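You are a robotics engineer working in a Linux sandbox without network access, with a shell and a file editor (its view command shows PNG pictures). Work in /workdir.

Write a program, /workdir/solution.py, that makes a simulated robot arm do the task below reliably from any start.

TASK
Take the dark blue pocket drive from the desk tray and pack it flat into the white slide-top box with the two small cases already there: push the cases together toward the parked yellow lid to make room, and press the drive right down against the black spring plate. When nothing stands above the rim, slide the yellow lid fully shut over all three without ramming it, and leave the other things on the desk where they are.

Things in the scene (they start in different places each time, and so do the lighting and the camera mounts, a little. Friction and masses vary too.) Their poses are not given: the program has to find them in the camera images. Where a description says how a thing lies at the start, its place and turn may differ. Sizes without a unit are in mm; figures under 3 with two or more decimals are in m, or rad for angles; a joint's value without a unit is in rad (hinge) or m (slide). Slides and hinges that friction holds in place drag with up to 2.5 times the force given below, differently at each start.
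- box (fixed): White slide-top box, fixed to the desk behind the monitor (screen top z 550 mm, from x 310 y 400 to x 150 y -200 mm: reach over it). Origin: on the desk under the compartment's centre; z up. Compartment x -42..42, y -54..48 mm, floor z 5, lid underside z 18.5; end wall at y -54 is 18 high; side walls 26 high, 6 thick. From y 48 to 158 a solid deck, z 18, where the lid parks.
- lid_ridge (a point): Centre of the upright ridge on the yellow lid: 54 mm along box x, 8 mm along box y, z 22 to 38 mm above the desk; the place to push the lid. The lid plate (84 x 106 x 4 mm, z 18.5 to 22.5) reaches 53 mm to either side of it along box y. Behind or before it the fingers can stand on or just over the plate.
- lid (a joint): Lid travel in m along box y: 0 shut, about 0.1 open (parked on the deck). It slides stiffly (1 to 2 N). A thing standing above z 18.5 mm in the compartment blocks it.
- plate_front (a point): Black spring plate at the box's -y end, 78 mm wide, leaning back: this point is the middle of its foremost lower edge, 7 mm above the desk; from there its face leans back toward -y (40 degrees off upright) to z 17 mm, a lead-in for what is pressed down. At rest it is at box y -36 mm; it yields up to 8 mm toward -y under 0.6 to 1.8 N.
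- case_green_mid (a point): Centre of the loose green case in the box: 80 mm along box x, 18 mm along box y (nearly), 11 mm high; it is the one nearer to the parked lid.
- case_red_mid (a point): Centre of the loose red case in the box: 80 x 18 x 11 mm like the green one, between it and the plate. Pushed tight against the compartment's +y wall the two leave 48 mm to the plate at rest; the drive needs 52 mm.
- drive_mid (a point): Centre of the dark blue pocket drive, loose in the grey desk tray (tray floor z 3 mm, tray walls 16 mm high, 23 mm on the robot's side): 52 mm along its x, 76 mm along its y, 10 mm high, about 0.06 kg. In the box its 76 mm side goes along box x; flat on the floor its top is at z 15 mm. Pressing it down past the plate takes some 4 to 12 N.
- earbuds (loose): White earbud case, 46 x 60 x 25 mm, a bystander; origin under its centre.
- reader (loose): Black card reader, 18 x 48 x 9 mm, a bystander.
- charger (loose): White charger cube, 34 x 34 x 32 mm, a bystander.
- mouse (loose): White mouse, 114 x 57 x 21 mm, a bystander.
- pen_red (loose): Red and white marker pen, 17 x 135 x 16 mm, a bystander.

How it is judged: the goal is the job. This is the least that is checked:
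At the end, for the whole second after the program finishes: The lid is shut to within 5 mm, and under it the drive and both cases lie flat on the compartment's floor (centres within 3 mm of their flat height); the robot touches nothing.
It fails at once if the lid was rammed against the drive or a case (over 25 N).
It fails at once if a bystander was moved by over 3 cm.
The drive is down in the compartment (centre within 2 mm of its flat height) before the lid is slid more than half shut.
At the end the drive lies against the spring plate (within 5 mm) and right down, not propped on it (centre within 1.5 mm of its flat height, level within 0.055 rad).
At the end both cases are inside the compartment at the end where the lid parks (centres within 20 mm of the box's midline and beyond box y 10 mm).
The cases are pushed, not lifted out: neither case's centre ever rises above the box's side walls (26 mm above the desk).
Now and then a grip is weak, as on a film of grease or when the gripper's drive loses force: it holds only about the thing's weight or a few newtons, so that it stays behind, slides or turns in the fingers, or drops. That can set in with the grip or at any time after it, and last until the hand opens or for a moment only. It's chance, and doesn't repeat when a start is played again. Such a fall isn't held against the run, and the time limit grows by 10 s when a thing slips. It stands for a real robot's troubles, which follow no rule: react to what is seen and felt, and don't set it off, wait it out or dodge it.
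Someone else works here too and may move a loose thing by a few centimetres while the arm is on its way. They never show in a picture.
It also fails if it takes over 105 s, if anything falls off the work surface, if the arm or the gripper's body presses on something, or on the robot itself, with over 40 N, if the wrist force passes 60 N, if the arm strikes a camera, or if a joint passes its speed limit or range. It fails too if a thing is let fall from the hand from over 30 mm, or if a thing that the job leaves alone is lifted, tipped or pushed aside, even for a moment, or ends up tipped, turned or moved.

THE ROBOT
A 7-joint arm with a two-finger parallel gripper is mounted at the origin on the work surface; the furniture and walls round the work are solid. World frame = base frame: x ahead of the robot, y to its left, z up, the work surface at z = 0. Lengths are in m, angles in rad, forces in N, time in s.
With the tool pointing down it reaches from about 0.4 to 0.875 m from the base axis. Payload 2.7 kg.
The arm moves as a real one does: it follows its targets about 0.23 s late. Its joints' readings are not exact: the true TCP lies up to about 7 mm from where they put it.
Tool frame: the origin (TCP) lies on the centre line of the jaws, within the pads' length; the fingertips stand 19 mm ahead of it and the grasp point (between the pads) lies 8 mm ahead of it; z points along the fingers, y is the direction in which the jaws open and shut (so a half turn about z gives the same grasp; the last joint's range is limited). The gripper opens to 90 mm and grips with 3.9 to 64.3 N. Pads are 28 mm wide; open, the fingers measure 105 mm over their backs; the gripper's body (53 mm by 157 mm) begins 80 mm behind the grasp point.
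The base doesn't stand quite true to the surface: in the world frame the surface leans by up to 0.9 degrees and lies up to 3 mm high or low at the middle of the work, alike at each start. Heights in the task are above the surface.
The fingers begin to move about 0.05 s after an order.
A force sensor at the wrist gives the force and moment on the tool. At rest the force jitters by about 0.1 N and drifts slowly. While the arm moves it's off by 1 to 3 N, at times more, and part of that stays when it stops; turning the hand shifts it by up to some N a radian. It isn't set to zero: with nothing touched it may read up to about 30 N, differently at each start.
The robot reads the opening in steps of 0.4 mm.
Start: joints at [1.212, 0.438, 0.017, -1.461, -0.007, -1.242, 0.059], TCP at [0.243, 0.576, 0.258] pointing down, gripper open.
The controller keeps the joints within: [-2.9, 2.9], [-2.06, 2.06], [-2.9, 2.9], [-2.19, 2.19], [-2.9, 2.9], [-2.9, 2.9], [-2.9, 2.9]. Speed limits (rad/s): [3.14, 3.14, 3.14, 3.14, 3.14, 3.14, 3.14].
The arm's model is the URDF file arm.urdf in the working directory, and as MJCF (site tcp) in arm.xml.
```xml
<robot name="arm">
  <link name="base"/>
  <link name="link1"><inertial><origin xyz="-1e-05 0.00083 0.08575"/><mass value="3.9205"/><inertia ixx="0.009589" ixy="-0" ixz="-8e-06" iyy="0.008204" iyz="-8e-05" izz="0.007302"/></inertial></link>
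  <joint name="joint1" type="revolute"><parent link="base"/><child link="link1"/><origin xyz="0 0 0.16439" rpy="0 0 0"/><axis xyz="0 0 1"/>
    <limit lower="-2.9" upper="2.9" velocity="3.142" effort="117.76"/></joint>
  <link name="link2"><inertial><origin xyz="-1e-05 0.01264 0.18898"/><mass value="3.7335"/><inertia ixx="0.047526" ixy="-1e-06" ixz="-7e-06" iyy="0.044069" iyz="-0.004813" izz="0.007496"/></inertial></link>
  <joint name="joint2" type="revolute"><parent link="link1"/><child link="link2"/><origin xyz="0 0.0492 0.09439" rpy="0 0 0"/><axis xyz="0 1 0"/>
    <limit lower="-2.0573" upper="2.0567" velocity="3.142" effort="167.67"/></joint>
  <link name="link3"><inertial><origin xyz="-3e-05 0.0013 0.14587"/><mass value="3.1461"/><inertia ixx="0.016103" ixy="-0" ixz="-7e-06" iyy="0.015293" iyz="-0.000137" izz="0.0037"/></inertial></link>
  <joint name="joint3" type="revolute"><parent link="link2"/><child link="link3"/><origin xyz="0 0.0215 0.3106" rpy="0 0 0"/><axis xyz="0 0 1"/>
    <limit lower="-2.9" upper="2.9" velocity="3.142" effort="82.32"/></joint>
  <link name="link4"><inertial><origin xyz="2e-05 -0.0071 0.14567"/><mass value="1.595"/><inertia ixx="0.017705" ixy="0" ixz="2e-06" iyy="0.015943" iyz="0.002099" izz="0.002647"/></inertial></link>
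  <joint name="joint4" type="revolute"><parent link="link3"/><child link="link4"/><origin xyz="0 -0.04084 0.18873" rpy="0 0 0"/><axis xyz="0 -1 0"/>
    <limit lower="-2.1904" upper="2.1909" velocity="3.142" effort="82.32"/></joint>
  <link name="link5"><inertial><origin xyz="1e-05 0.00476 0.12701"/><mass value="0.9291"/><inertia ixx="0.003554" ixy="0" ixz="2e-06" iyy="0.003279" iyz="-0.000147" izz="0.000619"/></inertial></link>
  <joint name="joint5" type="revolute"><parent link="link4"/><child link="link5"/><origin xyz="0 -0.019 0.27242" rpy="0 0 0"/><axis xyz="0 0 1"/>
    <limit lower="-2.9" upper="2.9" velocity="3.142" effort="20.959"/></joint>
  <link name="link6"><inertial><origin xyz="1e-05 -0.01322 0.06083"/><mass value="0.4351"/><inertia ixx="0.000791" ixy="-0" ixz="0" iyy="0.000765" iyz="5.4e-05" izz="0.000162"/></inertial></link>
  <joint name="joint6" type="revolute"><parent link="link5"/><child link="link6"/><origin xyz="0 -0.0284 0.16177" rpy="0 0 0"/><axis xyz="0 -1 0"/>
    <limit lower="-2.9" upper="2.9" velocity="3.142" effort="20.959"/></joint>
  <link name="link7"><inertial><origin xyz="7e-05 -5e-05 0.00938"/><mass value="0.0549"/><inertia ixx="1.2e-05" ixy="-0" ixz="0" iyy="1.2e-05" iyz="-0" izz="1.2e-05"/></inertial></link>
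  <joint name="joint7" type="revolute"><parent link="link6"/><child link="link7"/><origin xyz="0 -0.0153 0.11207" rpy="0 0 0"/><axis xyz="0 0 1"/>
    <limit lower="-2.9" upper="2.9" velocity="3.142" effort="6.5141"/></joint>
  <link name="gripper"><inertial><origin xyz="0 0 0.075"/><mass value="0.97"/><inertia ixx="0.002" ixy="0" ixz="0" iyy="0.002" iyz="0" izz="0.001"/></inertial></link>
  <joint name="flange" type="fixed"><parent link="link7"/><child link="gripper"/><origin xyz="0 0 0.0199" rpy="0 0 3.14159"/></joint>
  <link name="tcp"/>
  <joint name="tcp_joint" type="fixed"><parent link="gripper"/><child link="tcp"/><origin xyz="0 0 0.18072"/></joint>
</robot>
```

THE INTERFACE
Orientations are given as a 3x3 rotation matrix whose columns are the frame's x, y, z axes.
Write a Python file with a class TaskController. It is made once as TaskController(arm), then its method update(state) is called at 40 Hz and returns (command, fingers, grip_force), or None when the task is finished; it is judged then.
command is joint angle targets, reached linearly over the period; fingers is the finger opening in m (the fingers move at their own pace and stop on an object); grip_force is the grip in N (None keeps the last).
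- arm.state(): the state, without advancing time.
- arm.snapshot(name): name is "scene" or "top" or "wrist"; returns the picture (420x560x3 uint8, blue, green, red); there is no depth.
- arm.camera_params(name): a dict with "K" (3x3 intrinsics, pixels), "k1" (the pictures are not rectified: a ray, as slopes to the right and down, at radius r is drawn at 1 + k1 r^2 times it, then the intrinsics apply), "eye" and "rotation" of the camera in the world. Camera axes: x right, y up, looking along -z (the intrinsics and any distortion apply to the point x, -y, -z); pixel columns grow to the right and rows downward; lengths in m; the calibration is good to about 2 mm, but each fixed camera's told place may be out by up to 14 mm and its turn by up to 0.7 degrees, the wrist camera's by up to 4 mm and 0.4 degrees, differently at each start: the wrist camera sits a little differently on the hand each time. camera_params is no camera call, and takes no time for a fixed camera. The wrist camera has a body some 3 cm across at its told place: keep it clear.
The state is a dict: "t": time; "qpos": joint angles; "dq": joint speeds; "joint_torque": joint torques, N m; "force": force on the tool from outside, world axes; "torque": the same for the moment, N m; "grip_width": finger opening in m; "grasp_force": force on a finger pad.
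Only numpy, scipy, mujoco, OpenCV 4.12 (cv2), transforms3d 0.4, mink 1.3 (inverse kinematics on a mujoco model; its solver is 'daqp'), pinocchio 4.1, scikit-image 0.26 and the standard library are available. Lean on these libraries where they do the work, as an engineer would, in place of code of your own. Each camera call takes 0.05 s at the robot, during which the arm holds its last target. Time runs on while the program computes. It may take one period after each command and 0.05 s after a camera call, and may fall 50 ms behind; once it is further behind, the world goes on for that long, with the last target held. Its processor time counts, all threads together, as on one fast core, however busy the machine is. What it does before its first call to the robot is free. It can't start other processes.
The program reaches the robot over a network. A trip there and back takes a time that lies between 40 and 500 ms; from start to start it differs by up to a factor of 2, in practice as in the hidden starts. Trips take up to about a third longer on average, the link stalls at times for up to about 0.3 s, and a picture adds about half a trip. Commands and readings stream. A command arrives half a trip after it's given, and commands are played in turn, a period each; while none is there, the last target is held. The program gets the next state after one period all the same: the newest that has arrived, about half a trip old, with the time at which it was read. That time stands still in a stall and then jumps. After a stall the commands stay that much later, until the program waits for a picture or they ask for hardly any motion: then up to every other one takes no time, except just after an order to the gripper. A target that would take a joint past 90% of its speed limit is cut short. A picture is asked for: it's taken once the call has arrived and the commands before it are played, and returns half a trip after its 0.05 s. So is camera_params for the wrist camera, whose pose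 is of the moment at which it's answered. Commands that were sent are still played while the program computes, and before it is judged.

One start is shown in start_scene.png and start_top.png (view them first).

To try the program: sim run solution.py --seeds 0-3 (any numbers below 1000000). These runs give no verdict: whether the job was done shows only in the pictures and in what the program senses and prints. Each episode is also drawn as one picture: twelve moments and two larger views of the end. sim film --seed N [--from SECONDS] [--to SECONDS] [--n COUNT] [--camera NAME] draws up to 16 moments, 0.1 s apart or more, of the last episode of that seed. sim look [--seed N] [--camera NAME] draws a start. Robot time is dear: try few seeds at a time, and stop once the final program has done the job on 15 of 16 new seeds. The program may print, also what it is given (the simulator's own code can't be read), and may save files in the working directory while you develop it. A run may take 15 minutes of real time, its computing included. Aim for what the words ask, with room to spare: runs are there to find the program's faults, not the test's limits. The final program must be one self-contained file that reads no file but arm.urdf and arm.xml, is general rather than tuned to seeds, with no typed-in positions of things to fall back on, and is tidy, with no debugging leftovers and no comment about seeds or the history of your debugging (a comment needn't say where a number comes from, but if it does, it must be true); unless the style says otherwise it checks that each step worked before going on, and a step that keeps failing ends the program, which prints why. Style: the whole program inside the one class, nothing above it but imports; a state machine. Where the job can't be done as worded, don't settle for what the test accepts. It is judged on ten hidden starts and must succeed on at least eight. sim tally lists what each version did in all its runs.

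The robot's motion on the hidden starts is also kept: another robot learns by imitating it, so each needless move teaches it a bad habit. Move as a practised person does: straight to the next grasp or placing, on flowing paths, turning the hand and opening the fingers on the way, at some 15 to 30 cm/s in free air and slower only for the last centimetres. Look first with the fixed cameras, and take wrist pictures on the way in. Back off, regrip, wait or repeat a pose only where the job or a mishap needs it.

View /workdir/start_scene.png

View /workdir/start_top.png

```bash
cd /workdir; ls -la; cat arm.xml; sim --help; sim run --help; sim look --help; sim film --help; nproc
```

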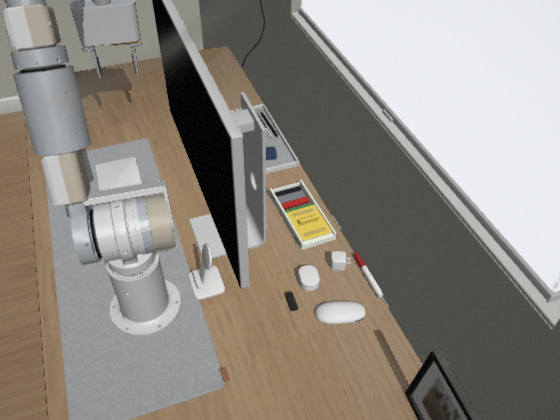

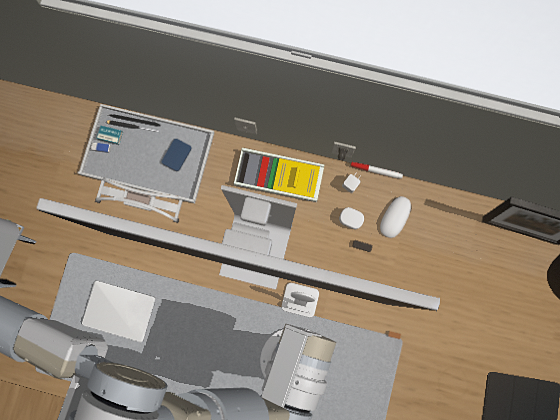

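```text
total 692
drwxr-xr-x  3 agent agent   4096 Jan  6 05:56 .
drwxr-xr-x 23 root  root    4096 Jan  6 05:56 ..
-rw-r--r--  1 agent agent   3460 Jan  1  1970 arm.urdf
-rw-r--r--  1 agent agent   2395 Jan  1  1970 arm.xml
drwxr-xr-x  2 agent agent   4096 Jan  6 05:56 pics
-rw-r--r--  1 agent agent 340230 Jan  1  1970 start_scene.png
-rw-r--r--  1 agent agent 341758 Jan  1  1970 start_top.png
<mujoco model="arm">
  <compiler angle="radian" eulerseq="XYZ"/>
  <worldbody>
    <body name="link1" pos="0 0 0.16439" euler="0 0 0">
      <joint name="joint1" axis="0 0 1" range="-2.9 2.9" armature="2.75"/>
      <inertial pos="-1e-05 0.00083 0.08575" mass="3.9205" fullinertia="0.009589 0.008204 0.007302 -0 -8e-06 -8e-05"/>
      <body name="link2" pos="0 0.0492 0.09439" euler="0 0 0">
        <joint name="joint2" axis="0 1 0" range="-2.0573 2.0567" armature="4.54"/>
        <inertial pos="-1e-05 0.01264 0.18898" mass="3.7335" fullinertia="0.047526 0.044069 0.007496 -1e-06 -7e-06 -0.004813"/>
        <body name="link3" pos="0 0.0215 0.3106" euler="0 0 0">
          <joint name="joint3" axis="0 0 1" range="-2.9 2.9" armature="1.65"/>
          <inertial pos="-3e-05 0.0013 0.14587" mass="3.1461" fullinertia="0.016103 0.015293 0.0037 -0 -7e-06 -0.000137"/>
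          <body name="link4" pos="0 -0.04084 0.18873" euler="0 0 0">
            <joint name="joint4" axis="0 -1 0" range="-2.1904 2.1909" armature="1.59"/>
            <inertial pos="2e-05 -0.0071 0.14567" mass="1.595" fullinertia="0.017705 0.015943 0.002647 0 2e-06 0.002099"/>
            <body name="link5" pos="0 -0.019 0.27242" euler="0 0 0">
              <joint name="joint5" axis="0 0 1" range="-2.9 2.9" armature="0.126"/>
              <inertial pos="1e-05 0.00476 0.12701" mass="0.9291" fullinertia="0.003554 0.003279 0.000619 0 2e-06 -0.000147"/>
              <body name="link6" pos="0 -0.0284 0.16177" euler="0 0 0">
                <joint name="joint6" axis="0 -1 0" range="-2.9 2.9" armature="0.124"/>
                <inertial pos="1e-05 -0.01322 0.06083" mass="0.4351" fullinertia="0.000791 0.000765 0.000162 -0 0 5.4e-05"/>
                <body name="link7" pos="0 -0.0153 0.11207" euler="0 0 0">
                  <joint name="joint7" axis="0 0 1" range="-2.9 2.9" armature="0.0128"/>
                  <inertial pos="7e-05 -5e-05 0.00938" mass="0.0549" fullinertia="1.2e-05 1.2e-05 1.2e-05 -0 0 -0"/>
                  <body name="gripper" pos="0 0 0.0199" euler="0 0 3.14159">
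                    <inertial pos="0 0 0.075" mass="0.97" diaginertia="0.002 0.002 0.001"/>
                    <site name="tcp" pos="0 0 0.18072"/>
                  </body>
                </body>
              </body>
            </body>
          </body>
        </body>
      </body>
    </body>
  </worldbody>
</mujoco>usage: sim [-h] {run,look,film,tally} ...

positional arguments:
  {run,look,film,tally}

options:
  -h, --help            show this help message and exit
usage: sim run [-h] [--seeds SEEDS] [--film] program

positional arguments:
  program

options:
  -h, --help     show this help message and exit
  --seeds SEEDS
  --film
usage: sim look [-h] [--seed SEED] [--camera CAMERA]

options:
  -h, --help       show this help message and exit
  --seed SEED
  --camera CAMERA
usage: sim film [-h] [--seed SEED] [--from START] [--to STOP] [--n N]
                [--camera CAMERA]

options:
  -h, --help       show this help message and exit
  --seed SEED
  --from START
  --to STOP
  --n N
  --camera CAMERA
4
```

```bash
cd /workdir; mkdir -p data; cat > probe.py <<'E'
import numpy as np, cv2, pickle, time, os
class TaskController:
    def __init__(s, arm):
        s.arm=arm
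    def update(s, st):
        a=s.arm; d={'st':st}
        for n in ('top','scene','wrist'):
            t=a.state()['t']
            d[n]=a.snapshot(n); d[n+'_p']=a.camera_params(n)
            print(n, d[n+'_p'], t, a.state()['t'])
        print(st)
        k=len(os.listdir('data'))
        pickle.dump(d,open(f'data/p{time.time():.3f}.pkl','wb'))
        return None
E
sim run probe.py --seeds 0-5; ls data pics; sim look --seed 1 --camera wrist; sim tally
```

```text
seed 0: ran (2.42 s)
  peaks (forces smoothed over 0.04 s; joint_speed as a share of its limit): {'wrist_N': 0.02, 'joint_speed': 0.0}
  printed:
    top {'K': array([[532.65153363,   0.        , 272.63505046],
           [  0.        , 532.65153363, 206.85668667],
           [  0.        ,   0.        ,   1.        ]]), 'k1': -0.0535441614452859, 'eye': array([0.20427681, 0.06257533, 1.35537705]), 'rotation': array([[-0.00302183,  0.98968592, -0.1432224 ],
           [-0.99993885, -0.0014669 ,  0.01096111],
           [ 0.01063796,  0.14324677,  0.98962983]])} 0.0 0.2083
    scene {'K': array([[540.64529505,   0.        , 276.26139716],
           [  0.        , 540.64529505, 215.0063704 ],
           [  0.        ,   0.        ,   1.        ]]), 'k1': 0.00044812762508590967, 'eye': array([-0.14539965, -0.73934217,  1.04591742]), 'rotation': array([[ 0.81352547,  0.44373958, -0.37586102],
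           [-0.5807684 ,  0.58690104, -0.56414115],
           [-0.02973854,  0.67723139,  0.73516886]])} 0.2083 0.55
    wrist {'K': array([[344.8792139 ,   0.        , 282.47334997],
           [  0.        , 344.8792139 , 214.0114421 ],
           [  0.        ,   0.        ,   1.        ]]), 'k1': -0.0007990945306603663, 'eye': array([0.2716328 , 0.65160851, 0.41748869]), 'rotation': array([[ 9.21604063e-01,  3.73331299e-01,  1.06158806e-01],
           [-3.88131247e-01,  8.86668707e-01,  2.51341877e-01],
           [-2.93902089e-04, -2.72841245e-01,  9.62059026e-01]])} 0.55 1.0417
    {'t': 0.0, 'qpos': array([ 1.21209374,  0.43927881,  0.01658518, -1.46224174, -0.00727313,
           -1.24183237,  0.05852359]), 'dq': array([-0.00199456, -0.00045926, -0.00153896,  0.00016516,  0.00086456,
            0.00303086,  0.00016675]), 'joint_torque': array([-1.56819978e-01, -2.83958949e+01, -1.07051504e+00,  1.53737465e+01,
           -5.43777525e-01, -1.12480316e-03,  5.46182655e-03]), 'force': array([  4.57240075,   8.86343245, -14.85105092]), 'torque': array([ 0.21423994, -0.27207602, -0.09782162]), 'grasp_force': 0.0, 'grip_width': 0.089424}
seed 1: ran (2.15 s)
  peaks (forces smoothed over 0.04 s; joint_speed as a share of its limit): {'wrist_N': 0.02, 'joint_speed': 0.0}
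  printed:
    top {'K': array([[532.65153363,   0.        , 272.63505046],
           [  0.        , 532.65153363, 206.85668667],
           [  0.        ,   0.        ,   1.        ]]), 'k1': -0.0535441614452859, 'eye': array([0.1940831 , 0.05480624, 1.34468333]), 'rotation': array([[-0.01885294,  0.99264731, -0.11956541],
           [-0.99978848, -0.01773387,  0.01041664],
           [ 0.00821969,  0.1197365 ,  0.99277168]])} 0.0 0.1667
    scene {'K': array([[540.64529505,   0.        , 276.26139716],
           [  0.        , 540.64529505, 215.0063704 ],
           [  0.        ,   0.        ,   1.        ]]), 'k1': 0.00044812762508590967, 'eye': array([-0.1258039 , -0.71866767,  1.04059774]), 'rotation': array([[ 0.82041958,  0.41946663, -0.38853501],
           [-0.57174923,  0.59734762, -0.56238656],
           [-0.00381194,  0.68353754,  0.72990541]])} 0.1667 0.4083
    wrist {'K': array([[344.8792139 ,   0.        , 282.47334997],
           [  0.        , 344.8792139 , 214.0114421 ],
           [  0.        ,   0.        ,   1.        ]]), 'k1': -0.0007990945306603663, 'eye': array([0.2716339 , 0.65160788, 0.41748772]), 'rotation': array([[ 9.21603948e-01,  3.73331606e-01,  1.06158726e-01],
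           [-3.88131520e-01,  8.86668603e-01,  2.51341823e-01],
           [-2.93763010e-04, -2.72841164e-01,  9.62059049e-01]])} 0.4083 0.7917
    {'t': 0.0, 'qpos': array([ 1.21210907,  0.43929286,  0.0165638 , -1.462257  , -0.0072688 ,
           -1.24179182,  0.05849328]), 'dq': array([-0.0017321 ,  0.0002073 ,  0.00188535,  0.00171786,  0.00108986,
            0.00166848,  0.00068096]), 'joint_torque': array([-1.56030741e-01, -2.83900222e+01, -1.06769183e+00,  1.53807372e+01,
           -5.38546224e-01,  1.13071411e-03,  5.36987631e-03]), 'force': array([ 1.34070934, -8.39609646, -3.82809618]), 'torque': array([-0.09085717,  0.02761245, -0.10443011]), 'grasp_force': 0.0, 'grip_width': 0.089424}
seed 2: ran (2.58 s)
  peaks (forces smoothed over 0.04 s; joint_speed as a share of its limit): {'wrist_N': 0.02, 'joint_speed': 0.0}
  printed:
    top {'K': array([[532.65153363,   0.        , 272.63505046],
           [  0.        , 532.65153363, 206.85668667],
           [  0.        ,   0.        ,   1.        ]]), 'k1': -0.0535441614452859, 'eye': array([0.18763465, 0.04380201, 1.38263875]), 'rotation': array([[-3.04366871e-02,  9.89235786e-01, -1.43129898e-01],
           [-9.99536696e-01, -3.01186310e-02,  4.38872741e-03],
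           [ 3.06096192e-05,  1.43197164e-01,  9.89694181e-01]])} 0.0 0.2833
    scene {'K': array([[540.64529505,   0.        , 276.26139716],
           [  0.        , 540.64529505, 215.0063704 ],
           [  0.        ,   0.        ,   1.        ]]), 'k1': 0.00044812762508590967, 'eye': array([-0.15262355, -0.73319029,  1.04657249]), 'rotation': array([[ 0.82507228,  0.4158578 , -0.38251539],
           [-0.56502548,  0.6055788 , -0.56037534],
           [-0.00139325,  0.6784811 ,  0.73461653]])} 0.2833 0.6333
    wrist {'K': array([[344.8792139 ,   0.        , 282.47334997],
           [  0.        , 344.8792139 , 214.0114421 ],
           [  0.        ,   0.        ,   1.        ]]), 'k1': -0.0007990945306603663, 'eye': array([0.27163745, 0.6516081 , 0.41748769]), 'rotation': array([[ 9.21604070e-01,  3.73331329e-01,  1.06158645e-01],
           [-3.88131231e-01,  8.86668799e-01,  2.51341576e-01],
           [-2.93873587e-04, -2.72840904e-01,  9.62059122e-01]])} 0.6333 1.175
    {'t': 0.0, 'qpos': array([ 1.21212971,  0.43929339,  0.01657366, -1.46224317, -0.00728548,
           -1.24177952,  0.0585035 ]), 'dq': array([ 0.00091911,  0.00092342,  0.00102309, -0.00114333,  0.00086829,
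            0.00075267,  0.00012615]), 'joint_torque': array([-1.56925923e-01, -2.83954126e+01, -1.07646901e+00,  1.53736824e+01,
           -5.42168644e-01, -7.26233306e-04, -8.90396098e-04]), 'force': array([ -0.34119357,  -3.24356353, -12.73048685]), 'torque': array([ 0.1196044 ,  0.17243453, -0.04810027]), 'grasp_force': 0.0, 'grip_width': 0.089424}
seed 3: ran (2.1 s)
  peaks (forces smoothed over 0.04 s; joint_speed as a share of its limit): {'wrist_N': 0.02, 'joint_speed': 0.0}
  printed:
    top {'K': array([[532.65153363,   0.        , 272.63505046],
           [  0.        , 532.65153363, 206.85668667],
           [  0.        ,   0.        ,   1.        ]]), 'k1': -0.0535441614452859, 'eye': array([0.2019061 , 0.04381159, 1.37576704]), 'rotation': array([[-0.01206022,  0.99187791, -0.12662055],
           [-0.99988374, -0.01078095,  0.01078363],
           [ 0.00933095,  0.12673588,  0.99189261]])} 0.0 0.175
    scene {'K': array([[540.64529505,   0.        , 276.26139716],
           [  0.        , 540.64529505, 215.0063704 ],
           [  0.        ,   0.        ,   1.        ]]), 'k1': 0.00044812762508590967, 'eye': array([-0.14043417, -0.71966411,  1.05120657]), 'rotation': array([[ 0.84390852,  0.38196425, -0.37672501],
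           [-0.53608484,  0.62757742, -0.56458801],
           [ 0.02077167,  0.67841719,  0.73438317]])} 0.175 0.4
    wrist {'K': array([[344.8792139 ,   0.        , 282.47334997],
           [  0.        , 344.8792139 , 214.0114421 ],
           [  0.        ,   0.        ,   1.        ]]), 'k1': -0.0007990945306603663, 'eye': array([0.27163432, 0.65160805, 0.41748795]), 'rotation': array([[ 9.21603941e-01,  3.73331615e-01,  1.06158749e-01],
           [-3.88131535e-01,  8.86668571e-01,  2.51341910e-01],
           [-2.93745526e-04, -2.72841253e-01,  9.62059023e-01]])} 0.4 0.7417
    {'t': 0.0, 'qpos': array([ 1.21211484,  0.43929063,  0.01655835, -1.46224491, -0.00724816,
           -1.2417999 ,  0.05850834]), 'dq': array([-1.77619693e-05,  1.27764613e-03, -4.06713860e-04, -7.25438844e-04,
           -1.26919741e-06, -7.85968055e-04, -1.07907884e-04]), 'joint_torque': array([-1.50963631e-01, -2.83929048e+01, -1.07340295e+00,  1.53683192e+01,
           -5.42321323e-01,  2.68241256e-03,  6.59552795e-03]), 'force': array([ 4.16727138, -0.04397014,  0.3360156 ]), 'torque': array([-3.48393244e-05, -5.75434968e-02, -3.16163244e-02]), 'grasp_force': 0.0, 'grip_width': 0.089424}
seed 4: ran (2.02 s)
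  peaks (forces smoothed over 0.04 s; joint_speed as a share of its limit): {'wrist_N': 0.02, 'joint_speed': 0.0}
  printed:
    top {'K': array([[532.65153363,   0.        , 272.63505046],
           [  0.        , 532.65153363, 206.85668667],
           [  0.        ,   0.        ,   1.        ]]), 'k1': -0.0535441614452859, 'eye': array([0.19786521, 0.05178842, 1.33778506]), 'rotation': array([[-0.03784575,  0.98868176, -0.145176  ],
           [-0.99920866, -0.03566236,  0.01761364],
           [ 0.01223697,  0.14572771,  0.98924905]])} 0.0 0.1583
    scene {'K': array([[540.64529505,   0.        , 276.26139716],
           [  0.        , 540.64529505, 215.0063704 ],
           [  0.        ,   0.        ,   1.        ]]), 'k1': 0.00044812762508590967, 'eye': array([-0.1346724 , -0.71111243,  1.06940583]), 'rotation': array([[ 0.82298689,  0.42755644, -0.37401614],
           [-0.56805953,  0.61829278, -0.54315966],
           [-0.00097994,  0.65947671,  0.75172436]])} 0.1583 0.3667
    wrist {'K': array([[344.8792139 ,   0.        , 282.47334997],
           [  0.        , 344.8792139 , 214.0114421 ],
           [  0.        ,   0.        ,   1.        ]]), 'k1': -0.0007990945306603663, 'eye': array([0.27163314, 0.65160776, 0.41748761]), 'rotation': array([[ 9.21603891e-01,  3.73331787e-01,  1.06158587e-01],
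           [-3.88131656e-01,  8.86668556e-01,  2.51341776e-01],
           [-2.93606908e-04, -2.72841067e-01,  9.62059076e-01]])} 0.3667 0.675
    {'t': 0.0, 'qpos': array([ 1.21211269,  0.43929351,  0.01656933, -1.46223262, -0.0072656 ,
           -1.24180094,  0.05847506]), 'dq': array([-7.18666346e-04, -5.12957139e-04, -8.76504602e-04,  5.88453043e-04,
            6.87102418e-04, -5.34314549e-05, -1.12561491e-04]), 'joint_torque': array([-1.54818413e-01, -2.84001654e+01, -1.07554901e+00,  1.53747594e+01,
           -5.44992874e-01,  7.00501912e-03, -2.31305001e-03]), 'force': array([-10.34053716,  -0.84010553,  -3.14208727]), 'torque': array([ 0.01732073,  0.31647366, -0.11345834]), 'grasp_force': 0.0, 'grip_width': 0.089424}
seed 5: ran (2.31 s)
  peaks (forces smoothed over 0.04 s; joint_speed as a share of its limit): {'wrist_N': 0.02, 'joint_speed': 0.0}
  printed:
    top {'K': array([[532.65153363,   0.        , 272.63505046],
           [  0.        , 532.65153363, 206.85668667],
           [  0.        ,   0.        ,   1.        ]]), 'k1': -0.0535441614452859, 'eye': array([0.17502589, 0.05081997, 1.37031547]), 'rotation': array([[-0.02504637,  0.98799163, -0.15246385],
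           [-0.99963265, -0.0231721 ,  0.01405797],
           [ 0.01035625,  0.15275994,  0.98820906]])} 0.0 0.1167
    scene {'K': array([[540.64529505,   0.        , 276.26139716],
           [  0.        , 540.64529505, 215.0063704 ],
           [  0.        ,   0.        ,   1.        ]]), 'k1': 0.00044812762508590967, 'eye': array([-0.13469514, -0.70664589,  1.04348183]), 'rotation': array([[ 0.810252  ,  0.43275593, -0.39523918],
           [-0.58598985,  0.58625156, -0.559397  ],
           [-0.01037279,  0.68485868,  0.72860208]])} 0.1167 0.5333
    wrist {'K': array([[344.8792139 ,   0.        , 282.47334997],
           [  0.        , 344.8792139 , 214.0114421 ],
           [  0.        ,   0.        ,   1.        ]]), 'k1': -0.0007990945306603663, 'eye': array([0.27163702, 0.65160831, 0.41748821]), 'rotation': array([[ 9.21604114e-01,  3.73331195e-01,  1.06158734e-01],
           [-3.88131126e-01,  8.86668771e-01,  2.51341836e-01],
           [-2.93886628e-04, -2.72841179e-01,  9.62059044e-01]])} 0.5333 0.925
    {'t': 0.0, 'qpos': array([ 1.21211599,  0.43927725,  0.01656535, -1.4622683 , -0.00726269,
           -1.24182021,  0.05847042]), 'dq': array([-0.00108007, -0.00130692,  0.00049328,  0.00013718,  0.00078987,
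           -0.00195759, -0.00115318]), 'joint_torque': array([-1.52368936e-01, -2.84015918e+01, -1.07016662e+00,  1.53656160e+01,
           -5.46052612e-01, -2.18470173e-03,  7.85837497e-03]), 'force': array([  2.05955747, -10.43656253,  -2.02934469]), 'torque': array([-0.61979454, -0.20580584,  0.44027792]), 'grasp_force': 0.0, 'grip_width': 0.089424}
6 run
data:
p1799214984.598.pkl
p1799214984.752.pkl
p1799214984.908.pkl
p1799214984.950.pkl
p1799214988.788.pkl
p1799214988.988.pkl

pics:
picture: /workdir/pics/look_1.png
version 1, probe.py: 6 runs, on seeds 0-5; peak wrist force 0 N, highest fall 0 mm, largest shift of a thing to be left alone 0 mm
The program as it stands hasn't run.
```

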